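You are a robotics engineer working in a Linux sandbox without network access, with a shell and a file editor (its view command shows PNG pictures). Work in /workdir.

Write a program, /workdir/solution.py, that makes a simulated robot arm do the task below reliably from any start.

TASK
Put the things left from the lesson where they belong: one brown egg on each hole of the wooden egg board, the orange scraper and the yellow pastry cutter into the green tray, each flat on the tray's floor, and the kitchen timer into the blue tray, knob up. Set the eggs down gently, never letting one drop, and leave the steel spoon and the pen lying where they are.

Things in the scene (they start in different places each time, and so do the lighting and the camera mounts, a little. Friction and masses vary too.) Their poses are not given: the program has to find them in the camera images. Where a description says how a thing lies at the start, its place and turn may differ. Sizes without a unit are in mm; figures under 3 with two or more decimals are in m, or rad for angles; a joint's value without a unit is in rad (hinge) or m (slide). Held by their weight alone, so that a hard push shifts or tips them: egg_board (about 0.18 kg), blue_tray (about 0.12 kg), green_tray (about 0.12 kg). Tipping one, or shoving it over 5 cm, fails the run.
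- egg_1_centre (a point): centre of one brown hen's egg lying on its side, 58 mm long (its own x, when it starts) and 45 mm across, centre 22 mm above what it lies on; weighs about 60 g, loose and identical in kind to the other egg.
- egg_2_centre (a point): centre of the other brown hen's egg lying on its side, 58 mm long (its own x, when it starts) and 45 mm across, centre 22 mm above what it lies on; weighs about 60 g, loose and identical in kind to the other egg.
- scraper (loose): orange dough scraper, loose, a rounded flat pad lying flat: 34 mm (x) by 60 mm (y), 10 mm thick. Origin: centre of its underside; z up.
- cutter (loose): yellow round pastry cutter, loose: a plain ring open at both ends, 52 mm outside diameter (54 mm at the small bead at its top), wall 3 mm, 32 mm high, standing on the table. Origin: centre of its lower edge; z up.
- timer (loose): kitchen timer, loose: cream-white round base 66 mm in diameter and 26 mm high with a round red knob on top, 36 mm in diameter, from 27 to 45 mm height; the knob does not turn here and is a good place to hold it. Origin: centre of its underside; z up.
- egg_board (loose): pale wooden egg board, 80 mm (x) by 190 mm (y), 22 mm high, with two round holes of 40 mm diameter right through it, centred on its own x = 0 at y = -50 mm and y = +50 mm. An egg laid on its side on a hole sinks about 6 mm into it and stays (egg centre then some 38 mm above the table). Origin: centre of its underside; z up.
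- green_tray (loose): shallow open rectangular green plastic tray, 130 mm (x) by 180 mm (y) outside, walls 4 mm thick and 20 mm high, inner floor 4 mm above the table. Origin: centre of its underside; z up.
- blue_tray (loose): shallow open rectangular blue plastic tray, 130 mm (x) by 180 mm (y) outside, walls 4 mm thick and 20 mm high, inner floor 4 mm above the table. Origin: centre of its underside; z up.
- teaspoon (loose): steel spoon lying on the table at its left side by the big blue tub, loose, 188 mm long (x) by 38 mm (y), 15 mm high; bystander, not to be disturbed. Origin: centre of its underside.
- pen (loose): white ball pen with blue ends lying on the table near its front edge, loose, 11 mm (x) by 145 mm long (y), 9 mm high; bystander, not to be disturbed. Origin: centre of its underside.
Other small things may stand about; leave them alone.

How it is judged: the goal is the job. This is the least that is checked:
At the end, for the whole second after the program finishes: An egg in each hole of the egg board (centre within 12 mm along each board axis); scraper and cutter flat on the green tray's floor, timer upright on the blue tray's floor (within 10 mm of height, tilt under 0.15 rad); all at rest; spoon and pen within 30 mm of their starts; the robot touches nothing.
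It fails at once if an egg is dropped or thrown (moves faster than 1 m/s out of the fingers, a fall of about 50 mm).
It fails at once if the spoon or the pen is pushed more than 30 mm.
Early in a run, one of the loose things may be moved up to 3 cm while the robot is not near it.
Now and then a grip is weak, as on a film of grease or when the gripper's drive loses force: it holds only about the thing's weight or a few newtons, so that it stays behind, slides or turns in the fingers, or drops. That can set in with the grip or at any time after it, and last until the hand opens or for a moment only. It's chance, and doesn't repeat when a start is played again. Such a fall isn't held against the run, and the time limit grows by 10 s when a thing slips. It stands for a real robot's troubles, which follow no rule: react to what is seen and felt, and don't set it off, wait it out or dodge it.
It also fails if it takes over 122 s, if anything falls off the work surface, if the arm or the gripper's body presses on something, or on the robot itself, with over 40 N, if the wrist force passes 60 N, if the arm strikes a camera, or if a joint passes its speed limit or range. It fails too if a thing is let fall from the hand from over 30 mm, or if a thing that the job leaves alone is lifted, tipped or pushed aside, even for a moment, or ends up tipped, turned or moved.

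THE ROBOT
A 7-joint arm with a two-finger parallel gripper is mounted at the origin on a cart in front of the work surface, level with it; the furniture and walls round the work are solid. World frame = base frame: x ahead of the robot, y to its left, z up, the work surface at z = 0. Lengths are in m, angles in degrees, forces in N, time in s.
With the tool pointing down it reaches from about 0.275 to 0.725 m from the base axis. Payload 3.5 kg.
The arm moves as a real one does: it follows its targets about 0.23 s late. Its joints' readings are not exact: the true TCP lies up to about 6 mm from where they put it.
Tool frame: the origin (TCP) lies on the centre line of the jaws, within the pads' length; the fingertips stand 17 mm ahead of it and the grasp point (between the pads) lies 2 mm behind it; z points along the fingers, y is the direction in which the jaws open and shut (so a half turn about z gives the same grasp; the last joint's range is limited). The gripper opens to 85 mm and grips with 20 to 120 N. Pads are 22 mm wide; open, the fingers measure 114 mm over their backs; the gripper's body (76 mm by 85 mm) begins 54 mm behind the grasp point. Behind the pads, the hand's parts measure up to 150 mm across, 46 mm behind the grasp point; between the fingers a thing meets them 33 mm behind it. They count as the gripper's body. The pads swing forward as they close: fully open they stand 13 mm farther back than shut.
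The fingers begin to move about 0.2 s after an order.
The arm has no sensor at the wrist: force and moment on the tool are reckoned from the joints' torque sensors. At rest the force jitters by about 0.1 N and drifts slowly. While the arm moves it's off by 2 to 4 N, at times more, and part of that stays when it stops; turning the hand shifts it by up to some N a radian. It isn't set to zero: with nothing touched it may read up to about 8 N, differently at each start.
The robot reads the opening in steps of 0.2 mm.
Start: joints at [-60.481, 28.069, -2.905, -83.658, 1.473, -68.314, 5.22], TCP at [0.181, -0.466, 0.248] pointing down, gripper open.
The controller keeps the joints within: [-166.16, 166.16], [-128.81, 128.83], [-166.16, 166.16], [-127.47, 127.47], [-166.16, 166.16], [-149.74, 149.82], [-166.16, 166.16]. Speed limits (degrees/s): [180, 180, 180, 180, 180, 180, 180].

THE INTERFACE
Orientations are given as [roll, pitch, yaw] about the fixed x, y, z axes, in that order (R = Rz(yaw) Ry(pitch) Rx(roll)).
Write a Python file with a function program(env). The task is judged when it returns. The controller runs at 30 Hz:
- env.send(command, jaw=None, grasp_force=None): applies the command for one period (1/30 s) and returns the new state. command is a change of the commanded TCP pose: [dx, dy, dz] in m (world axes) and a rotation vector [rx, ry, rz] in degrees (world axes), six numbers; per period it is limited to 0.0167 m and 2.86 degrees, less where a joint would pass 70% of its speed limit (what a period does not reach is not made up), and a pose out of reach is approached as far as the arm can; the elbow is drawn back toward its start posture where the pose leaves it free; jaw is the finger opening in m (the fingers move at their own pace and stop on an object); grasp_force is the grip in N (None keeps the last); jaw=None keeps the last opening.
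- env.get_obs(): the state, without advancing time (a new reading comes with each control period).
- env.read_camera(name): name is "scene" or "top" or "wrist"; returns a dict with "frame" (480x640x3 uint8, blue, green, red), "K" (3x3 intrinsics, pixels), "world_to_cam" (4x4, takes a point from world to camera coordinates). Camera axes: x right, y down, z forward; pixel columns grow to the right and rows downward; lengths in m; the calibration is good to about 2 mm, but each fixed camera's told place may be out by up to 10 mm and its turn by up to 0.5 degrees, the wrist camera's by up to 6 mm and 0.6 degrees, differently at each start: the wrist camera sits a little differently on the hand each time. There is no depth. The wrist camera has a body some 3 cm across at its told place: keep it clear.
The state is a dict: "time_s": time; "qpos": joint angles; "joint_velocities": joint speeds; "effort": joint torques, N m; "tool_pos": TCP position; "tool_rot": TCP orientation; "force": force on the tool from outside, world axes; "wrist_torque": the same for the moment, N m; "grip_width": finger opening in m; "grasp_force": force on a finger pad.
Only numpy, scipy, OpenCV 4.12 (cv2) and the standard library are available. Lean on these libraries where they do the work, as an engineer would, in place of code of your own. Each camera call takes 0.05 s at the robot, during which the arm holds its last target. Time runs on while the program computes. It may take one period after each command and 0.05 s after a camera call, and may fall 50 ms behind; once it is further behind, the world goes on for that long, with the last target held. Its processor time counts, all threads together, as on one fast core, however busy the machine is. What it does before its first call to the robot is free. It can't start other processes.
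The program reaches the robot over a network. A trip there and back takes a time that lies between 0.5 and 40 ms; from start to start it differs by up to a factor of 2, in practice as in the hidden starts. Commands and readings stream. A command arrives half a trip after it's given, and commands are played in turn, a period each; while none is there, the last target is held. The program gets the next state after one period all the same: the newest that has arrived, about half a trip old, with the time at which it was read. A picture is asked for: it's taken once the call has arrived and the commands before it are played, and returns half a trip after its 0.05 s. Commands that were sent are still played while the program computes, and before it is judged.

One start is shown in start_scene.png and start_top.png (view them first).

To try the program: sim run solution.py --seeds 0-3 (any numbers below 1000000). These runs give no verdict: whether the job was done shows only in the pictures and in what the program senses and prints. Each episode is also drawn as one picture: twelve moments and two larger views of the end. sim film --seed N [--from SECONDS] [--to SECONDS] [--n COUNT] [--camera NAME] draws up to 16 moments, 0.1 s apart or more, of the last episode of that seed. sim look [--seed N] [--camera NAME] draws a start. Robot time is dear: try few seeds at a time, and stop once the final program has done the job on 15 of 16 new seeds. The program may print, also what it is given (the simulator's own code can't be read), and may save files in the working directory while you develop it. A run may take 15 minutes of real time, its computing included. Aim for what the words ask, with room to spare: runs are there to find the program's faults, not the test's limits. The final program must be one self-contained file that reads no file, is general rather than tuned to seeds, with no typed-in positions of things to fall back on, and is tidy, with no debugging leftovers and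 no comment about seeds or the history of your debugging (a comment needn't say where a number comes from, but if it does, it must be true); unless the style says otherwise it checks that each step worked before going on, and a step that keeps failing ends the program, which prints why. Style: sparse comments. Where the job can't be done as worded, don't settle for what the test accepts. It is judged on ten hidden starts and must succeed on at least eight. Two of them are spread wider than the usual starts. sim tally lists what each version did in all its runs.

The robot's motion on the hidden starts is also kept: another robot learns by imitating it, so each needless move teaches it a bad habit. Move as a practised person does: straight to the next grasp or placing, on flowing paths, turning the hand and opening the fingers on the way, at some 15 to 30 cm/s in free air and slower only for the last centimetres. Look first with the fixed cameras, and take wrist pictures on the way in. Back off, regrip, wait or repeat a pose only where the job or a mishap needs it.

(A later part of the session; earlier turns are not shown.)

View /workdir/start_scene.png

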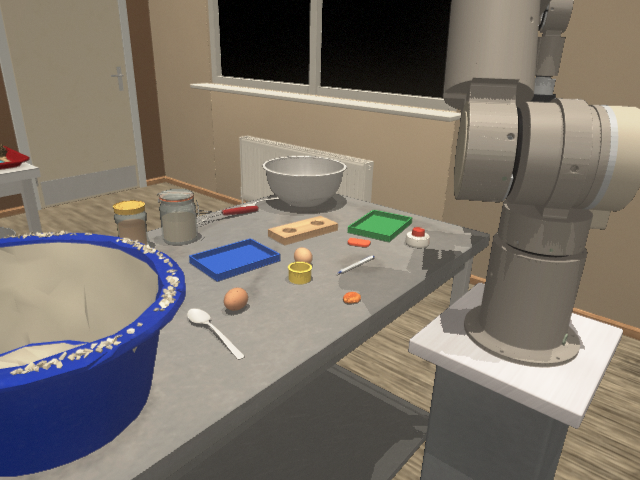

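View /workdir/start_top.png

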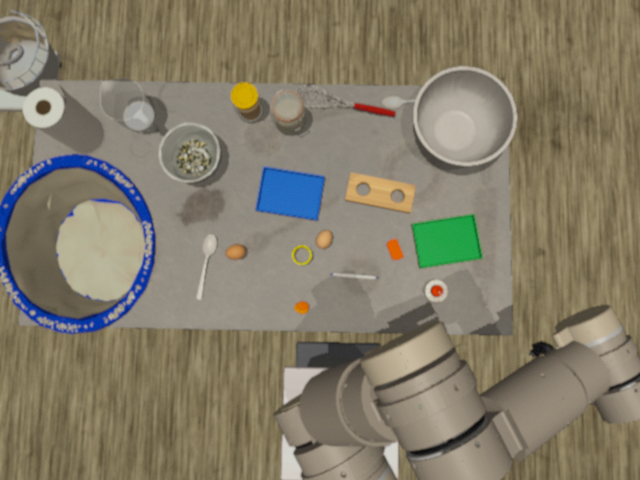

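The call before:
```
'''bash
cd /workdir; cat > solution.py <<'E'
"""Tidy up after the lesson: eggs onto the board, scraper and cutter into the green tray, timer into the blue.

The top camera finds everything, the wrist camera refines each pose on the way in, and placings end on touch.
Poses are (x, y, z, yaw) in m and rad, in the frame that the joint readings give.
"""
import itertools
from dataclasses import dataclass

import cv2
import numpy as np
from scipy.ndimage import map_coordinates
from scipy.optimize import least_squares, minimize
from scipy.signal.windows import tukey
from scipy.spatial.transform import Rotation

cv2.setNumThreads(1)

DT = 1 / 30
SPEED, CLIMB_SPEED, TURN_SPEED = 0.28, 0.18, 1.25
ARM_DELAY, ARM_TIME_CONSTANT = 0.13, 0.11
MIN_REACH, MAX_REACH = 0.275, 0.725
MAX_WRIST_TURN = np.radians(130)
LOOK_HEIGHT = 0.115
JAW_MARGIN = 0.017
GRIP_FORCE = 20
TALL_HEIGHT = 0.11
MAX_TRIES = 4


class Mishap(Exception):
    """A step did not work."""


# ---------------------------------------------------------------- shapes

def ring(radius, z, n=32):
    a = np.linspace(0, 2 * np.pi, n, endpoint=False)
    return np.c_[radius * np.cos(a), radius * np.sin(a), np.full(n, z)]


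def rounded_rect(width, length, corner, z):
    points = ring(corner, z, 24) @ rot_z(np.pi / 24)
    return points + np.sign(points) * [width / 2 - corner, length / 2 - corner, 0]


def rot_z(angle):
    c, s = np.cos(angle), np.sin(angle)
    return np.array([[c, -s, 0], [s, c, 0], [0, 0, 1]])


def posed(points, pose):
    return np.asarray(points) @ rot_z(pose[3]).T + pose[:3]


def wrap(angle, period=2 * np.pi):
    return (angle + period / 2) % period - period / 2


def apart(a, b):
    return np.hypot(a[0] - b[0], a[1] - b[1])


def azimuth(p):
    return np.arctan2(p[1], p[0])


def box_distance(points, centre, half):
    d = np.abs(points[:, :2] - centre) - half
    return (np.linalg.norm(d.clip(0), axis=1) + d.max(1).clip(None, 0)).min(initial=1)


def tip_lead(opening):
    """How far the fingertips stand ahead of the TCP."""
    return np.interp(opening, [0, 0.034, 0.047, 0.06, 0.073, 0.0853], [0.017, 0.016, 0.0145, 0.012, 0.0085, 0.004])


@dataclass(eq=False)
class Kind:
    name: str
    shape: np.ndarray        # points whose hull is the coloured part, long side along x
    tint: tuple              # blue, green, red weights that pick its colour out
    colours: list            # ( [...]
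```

View /workdir/dev/m.png

View /workdir/dev/m2.png

```text
0  egg[0.52, 0.6] scrap[0.48] cutte[0.38] timer[]!!! egg b[0.12] green[0.73] blue [0.35] 0.14
1  egg[0.47, 0.52] scrap[0.52] cutte[0.17] timer[]!!! egg b[0.16] green[0.6] blue [0.2] 0.16
2  egg[]!!! scrap[0.64] cutte[0.32] timer[]!!! egg b[0.24] green[0.95] blue [0.77] 0.16
3  egg[0.66, 0.68] scrap[0.65] cutte[0.2] timer[]!!! egg b[0.28] green[0.85] blue [0.71] 0.12
4  egg[0.5, 0.61] scrap[0.61] cutte[0.35] timer[]!!! egg b[0.24] green[0.94] blue [0.51] 0.09
5  egg[]!!! scrap[]!!! cutte[0.15] timer[]!!! egg b[0.58] green[]!!! blue [1.01] 0.12
6  egg[]!!! scrap[0.52] cutte[0.3] timer[]!!! egg b[0.43] green[1.13] blue [0.94] 0.13
7  egg[0.5, 0.57] scrap[0.62] cutte[0.2] timer[]!!! egg b[0.25] green[0.4] blue [0.47] 0.09
8  egg[]!!! scrap[]!!! cutte[0.15] timer[]!!! egg b[0.4] green[]!!! blue [0.86] 0.11
9  egg[]!!! scrap[]!!! cutte[0.4] timer[]!!! egg b[0.39] green[1.01] blue [0.77] 0.11
10  egg[0.55, 0.7] scrap[]!!! cutte[0.23] timer[]!!! egg b[0.29] green[1.14] blue [1.04] 0.12
11  egg[0.53, 0.56] scrap[0.43] cutte[0.25] timer[]!!! egg b[0.12] green[0.33] blue [0.21] 0.11
12  egg[]!!! scrap[]!!! cutte[0.25] timer[]!!! egg b[0.62] green[1.06] blue [0.99] 0.15
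13  egg[0.51, 0.63] scrap[0.46] cutte[0.26] timer[]!!! egg b[0.17] green[0.62] blue [0.22] 0.15
14  egg[0.38, 0.47] scrap[0.53] cutte[0.2] timer[]!!! egg b[0.25] green[0.67] blue [0.42] 0.13
15  egg[0.59]!!! scrap[0.53] cutte[0.3] timer[]!!! egg b[0.42] green[0.68] blue [0.6] 0.11
16  egg[0.64]!!! scrap[]!!! cutte[0.12] timer[]!!! egg b[0.48] green[]!!! blue [0.93] 0.11
17  egg[0.58, 0.64] scrap[0.6] cutte[0.26] timer[]!!! egg b[0.14] green[0.41] blue [0.28] 0.1
18  egg[0.69]!!! scrap[0.62] cutte[0.19] timer[]!!! egg b[0.66] green[]!!! blue [0.91] 0.16
19  egg[]!!! scrap[]!!! cutte[0.26] timer[]!!! egg b[0.58] green[]!!! blue [1.06] 0.15
20  egg[0.43]!!! scrap[0.52] cutte[0.44] timer[]!!! egg b[0.12] green[0.44] blue [0.66] 0.12
21  egg[0.59]!!! scrap[0.62] cutte[0.52] timer[]!!! egg b[0.54] green[1.2] blue [0.92] 0.18
22  egg[0.67]!!! scrap[]!!! cutte[0.14] timer[]!!! egg b[0.4] green[]!!! blue [0.91] 0.11
23  egg[0.59, 0.6] scrap[]!!! cutte[0.18] timer[]!!! egg b[0.23] green[0.73] blue [0.68] 0.16
24  egg[0.53, 0.64] scrap[]!!! cutte[0.26] timer[]!!! egg b[0.13] green[0.54] blue [0.42] 0.09
25  egg[0.63, 0.68] scrap[0.51] cutte[0.11] timer[]!!! egg b[0.13] green[1.06] blue [0.45] 0.11
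26  egg[]!!! scrap[]!!! cutte[0.25] timer[]!!! egg b[0.42] green[]!!! blue [0.8] 0.15
27  egg[0.65]!!! scrap[]!!! cutte[0.32] timer[]!!! egg b[0.54] green[]!!! blue [1.06] 0.16
28  egg[0.54, 0.66] scrap[0.59] cutte[]!!! timer[]!!! egg b[0.13] green[0.78] blue [0.49] 0.13
29  egg[0.68]!!! scrap[0.59] cutte[0.31] timer[]!!! egg b[0.44] green[1.07] blue [0.76] 0.13
30  egg[]!!! scrap[0.65] cutte[0.36] timer[]!!! egg b[0.31] green[1.09] blue [0.86] 0.16
31  egg[]!!! scrap[0.7] cutte[0.22] timer[]!!! egg b[0.45] green[1.16] blue [0.83] 0.15
32  egg[0.66]!!! scrap[]!!! cutte[0.2] timer[]!!! egg b[0.48] green[]!!! blue [1.0] 0.13
33  egg[0.64]!!! scrap[]!!! cutte[0.16] timer[]!!! egg b[0.24] green[1.06] blue [0.63] 0.15
34  egg[0.62]!!! scrap[0.55] cutte[0.28] timer[]!!! egg b[0.11] green[0.57] blue [0.38] 0.09
35  egg[]!!! scrap[0.52] cutte[0.23] timer[]!!! egg b[0.37] green[0.87] blue [0.58] 0.12
36  egg[0.65, 0.67] scrap[0.57] cutte[0.24] timer[]!!! egg b[0.52] green[]!!! blue [0.72] 0.08
37  egg[]!!! scrap[]!!! cutte[0.53] timer[]!!! egg b[0.49] green[0.92] blue [0.89] 0.09
38  egg[]!!! scrap[0.5] cutte[0.26] timer[]!!! egg b[0.08] green[0.88] blue [0.54] 0.09
39  egg[0.56]!!! scrap[]!!! cutte[0.22] timer[]!!! egg b[0.34] green[1.18] blue [0.81] 0.09
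40  egg[0.55, 0.64] scrap[0.63] cutte[0.29] timer[]!!! egg b[0.22] green[0.86] blue [0.42] 0.11
41  egg[0.62]!!! scrap[0.63] cutte[0.52] timer[]!!! egg b[0.43] green[0.84] blue [0.64] 0.13
42  egg[0.66]!!! scrap[0.43] cutte[0.23] timer[]!!! egg b[0.25] green[0.81] blue [0.61] 0.08
43  egg[0.65, 0.7] scrap[]!!! cutte[0.26] timer[]!!! egg b[0.25] green[0.89] blue [0.9] 0.09
44  egg[0.55, 0.64] scrap[0.51] cutte[0.39] timer[]!!! egg b[0.18] green[0.68] blue [0.34] 0.12
45  egg[0.62, 0.63] scrap[0.41] cutte[0.28] timer[]!!! egg b[0.19] green[0.75] blue [0.62] 0.12
46  egg[0.55, 0.67] scrap[]!!! cutte[0.21] timer[]!!! egg b[0.16] green[0.7] blue [0.56] 0.09
47  egg[0.56, 0.64] scrap[0.62] cutte[0.22] timer[]!!! egg b[0.21] green[0.46] blue [0.44] 0.12
[0.5679 0.5683 0.5803 0.5906 0.592  0.6026 0.6297 0.6338 0.6344 0.6385 0.6406 0.6426 0.6484 0.6493 0.6515 0.6571 0.6581 0.6626 0.6667 0.6755 0.6771 0.678  0.6845 0.685  0.6862 0.7    0.7031 0.7054
 0.7075 0.7078 0.7085 0.7106 0.7156 0.718  0.7209 0.721  0.7211 0.7217 0.7247 0.7268 0.7272 0.7316 0.7322 0.7339 0.7375 0.7498 0.752  0.7575]
[[ 0.9999  0.0127  0.      0.0016]
 [-0.0127  0.9999  0.      0.0053]
 [ 0.      0.      1.     -0.0016]
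 [ 0.      0.      0.      1.    ]] 0.03895377500000041
egg [ 0.5269 -0.0989 -0.      0.6297]
    mv Sighting(pose=array([ 0.5296, -0.1033, -0.0001, -2.4216]), misfit=np.float64(0.2153025235031399), height_error=np.float64(0.0045350583148967335)) 0.015
    mv Sighting(pose=array([ 0.5289, -0.1016, -0.0011,  0.6754]), misfit=np.float64(0.5134116752642566), height_error=np.float64(0.0035169564766091167)) 0.011
    a Sighting(pose=array([ 0.5286, -0.1012, -0.0016,  0.675 ]), misfit=np.float64(0.5198630099530739), height_error=np.float64(0.003548784000178845)) 0.01
    b Sighting(pose=array([ 0.5342, -0.0895, -0.0038,  0.6126]), misfit=np.float64(0.5477997193478178), height_error=np.float64(0.0035300125502500898)) 0.009
    j0.06 Sighting(pose=array([ 0.5342, -0.0896, -0.0039,  0.6131]), misfit=np.float64(0.5462565689309875), height_error=np.float64(0.003517315687049111)) 0.009
    j0.034 Sighting(pose=array([ 0.5342, -0.0896, -0.0039,  0.6173]), misfit=np.float64(0.5533868202779643), height_error=np.float64(0.003566411611985185)) 0.009
    j0 Sighting(pose=array([ 0.5342, -0.0896, -0.0038,  0.6173]), misfit=np.float64(0.5553633317513981), height_error=np.float64(0.0035767756957675026)) 0.009
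egg [ 0.37   -0.224  -0.     -1.3026]
    mv Sighting(pose=array([ 0.3734, -0.2217, -0.0119, -1.3138]), misfit=np.float64(0.3101112420866278), height_error=np.float64(0.0037244270067526702)) 0.01
    mv Sighting(pose=array([ 0.3689, -0.2229, -0.0122, -1.301 ]), misfit=np.float64(0.39746380262173586), height_error=np.float64(0.0036661820429034417)) 0.012
    mv Sighting(pose=array([ 0.3662, -0.2248, -0.01  , -1.3213]), misfit=np.float64(0.3821015479438319), height_error=np.float64(0.003539698520242556)) 0.009
    a Sighting(pose=array([ 0.3659, -0.2251, -0.0095, -1.3308]), misfit=np.float64(0.4133509315221432), height_error=np.float64(0.0035346447352037624)) 0.009
scraper [ 0.5434  0.3038 -0.      0.7146]
cutter [ 0.3725 -0.4205 -0.     -1.3843]
    start Sighting(pose=array([ 0.3732, -0.4265,  0.0002,  0.6322]), misfit=np.float64(0.31589638531391384), height_error=np.float64(0.0021006736924797137)) 0.007
    mv Sighting(pose=array([ 0.3731, -0.4264,  0.0004,  0.6626]), misfit=np.float64(0.3558231232677037), height_error=np.float64(0.002118410451053014)) 0.007
    mv Sighting(pose=array([ 0.3719, -0.4257,  0.0044,  0.6841]), misfit=np.float64(0.34128674112388635), height_error=np.float64(0.0020470821364455796)) 0.008
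    mv Sighting(pose=array([ 0.3722, -0.423 ,  0.0021,  0.7532]), misfit=np.float64(0.2942977958872917), height_error=np.float64(0.0019112445043078404)) 0.008
    mv Sighting(pose=array([ 0.3704, -0.4224, -0.0025,  0.745 ]), misfit=np.float64(0.35660735545335404), height_error=np.float64(0.002134553556003084)) 0.007
    a Sighting(pose=array([ 0.3701, -0.4223, -0.0029,  0.6665]), misfit=np.float64(0.36307688368587065), height_error=np.float64(0.002169463884133188)) 0.008
egg board [ 0.5176 -0.3309 -0.      1.5183]
    mv Sighting(pose=array([ 0.5187, -0.3372,  0.0012,  1.5074]), misfit=np.float64(1.2132320310808093), height_error=np.float64(0.004899984411926539)) 0.018
    mv Sighting(pose=array([ 0.5196, -0.3339, -0.003 ,  1.5084]), misfit=np.float64(1.2795738375600652), height_error=np.float64(0.005241898057031384)) 0.013
    mv Sighting(pose=array([ 0.5169, -0.334 ,  0.001 ,  1.5073]), misfit=np.float64(0.12107193145019593), height_error=np.float64(0.0013870278773119107)) 0.011
    a Sighting(pose=array([ 0.5168, -0.3336,  0.0006,  1.5072]), misfit=np.float64(0.11621363578052672), height_error=np.float64(0.001361804439439045)) 0.01
green tray [ 0.6877 -0.0546 -0.     -1.4895]
blue tray [ 0.5687  0.1492 -0.     -1.5197]
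    b Sighting(pose=array([ 0.5698,  0.1476, -0.0003, -1.5265]), misfit=np.float64(0.0975119868610771), height_error=np.float64(0.0013322176638419577)) 0.008
    j0.06 Sighting(pose=array([ 0.5698,  0.1476, -0.0003, -1.5263]), misfit=np.float64(0.09353240927963942), height_error=np.float64(0.0013399641978748304)) 0.008
    j0.034 Sighting(pose=array([ 0.5698,  0.1476, -0.0003, -1.5263]), misfit=np.float64(0.1012100109270349), height_error=np.float64(0.001339951773980919)) 0.008
    j0 Sighting(pose=array([ 0.5698,  0.1476, -0.0003, -1.5261]), misfit=np.float64(0.09698999703063667), height_error=np.float64(0.0013399021893508284)) 0.008
```

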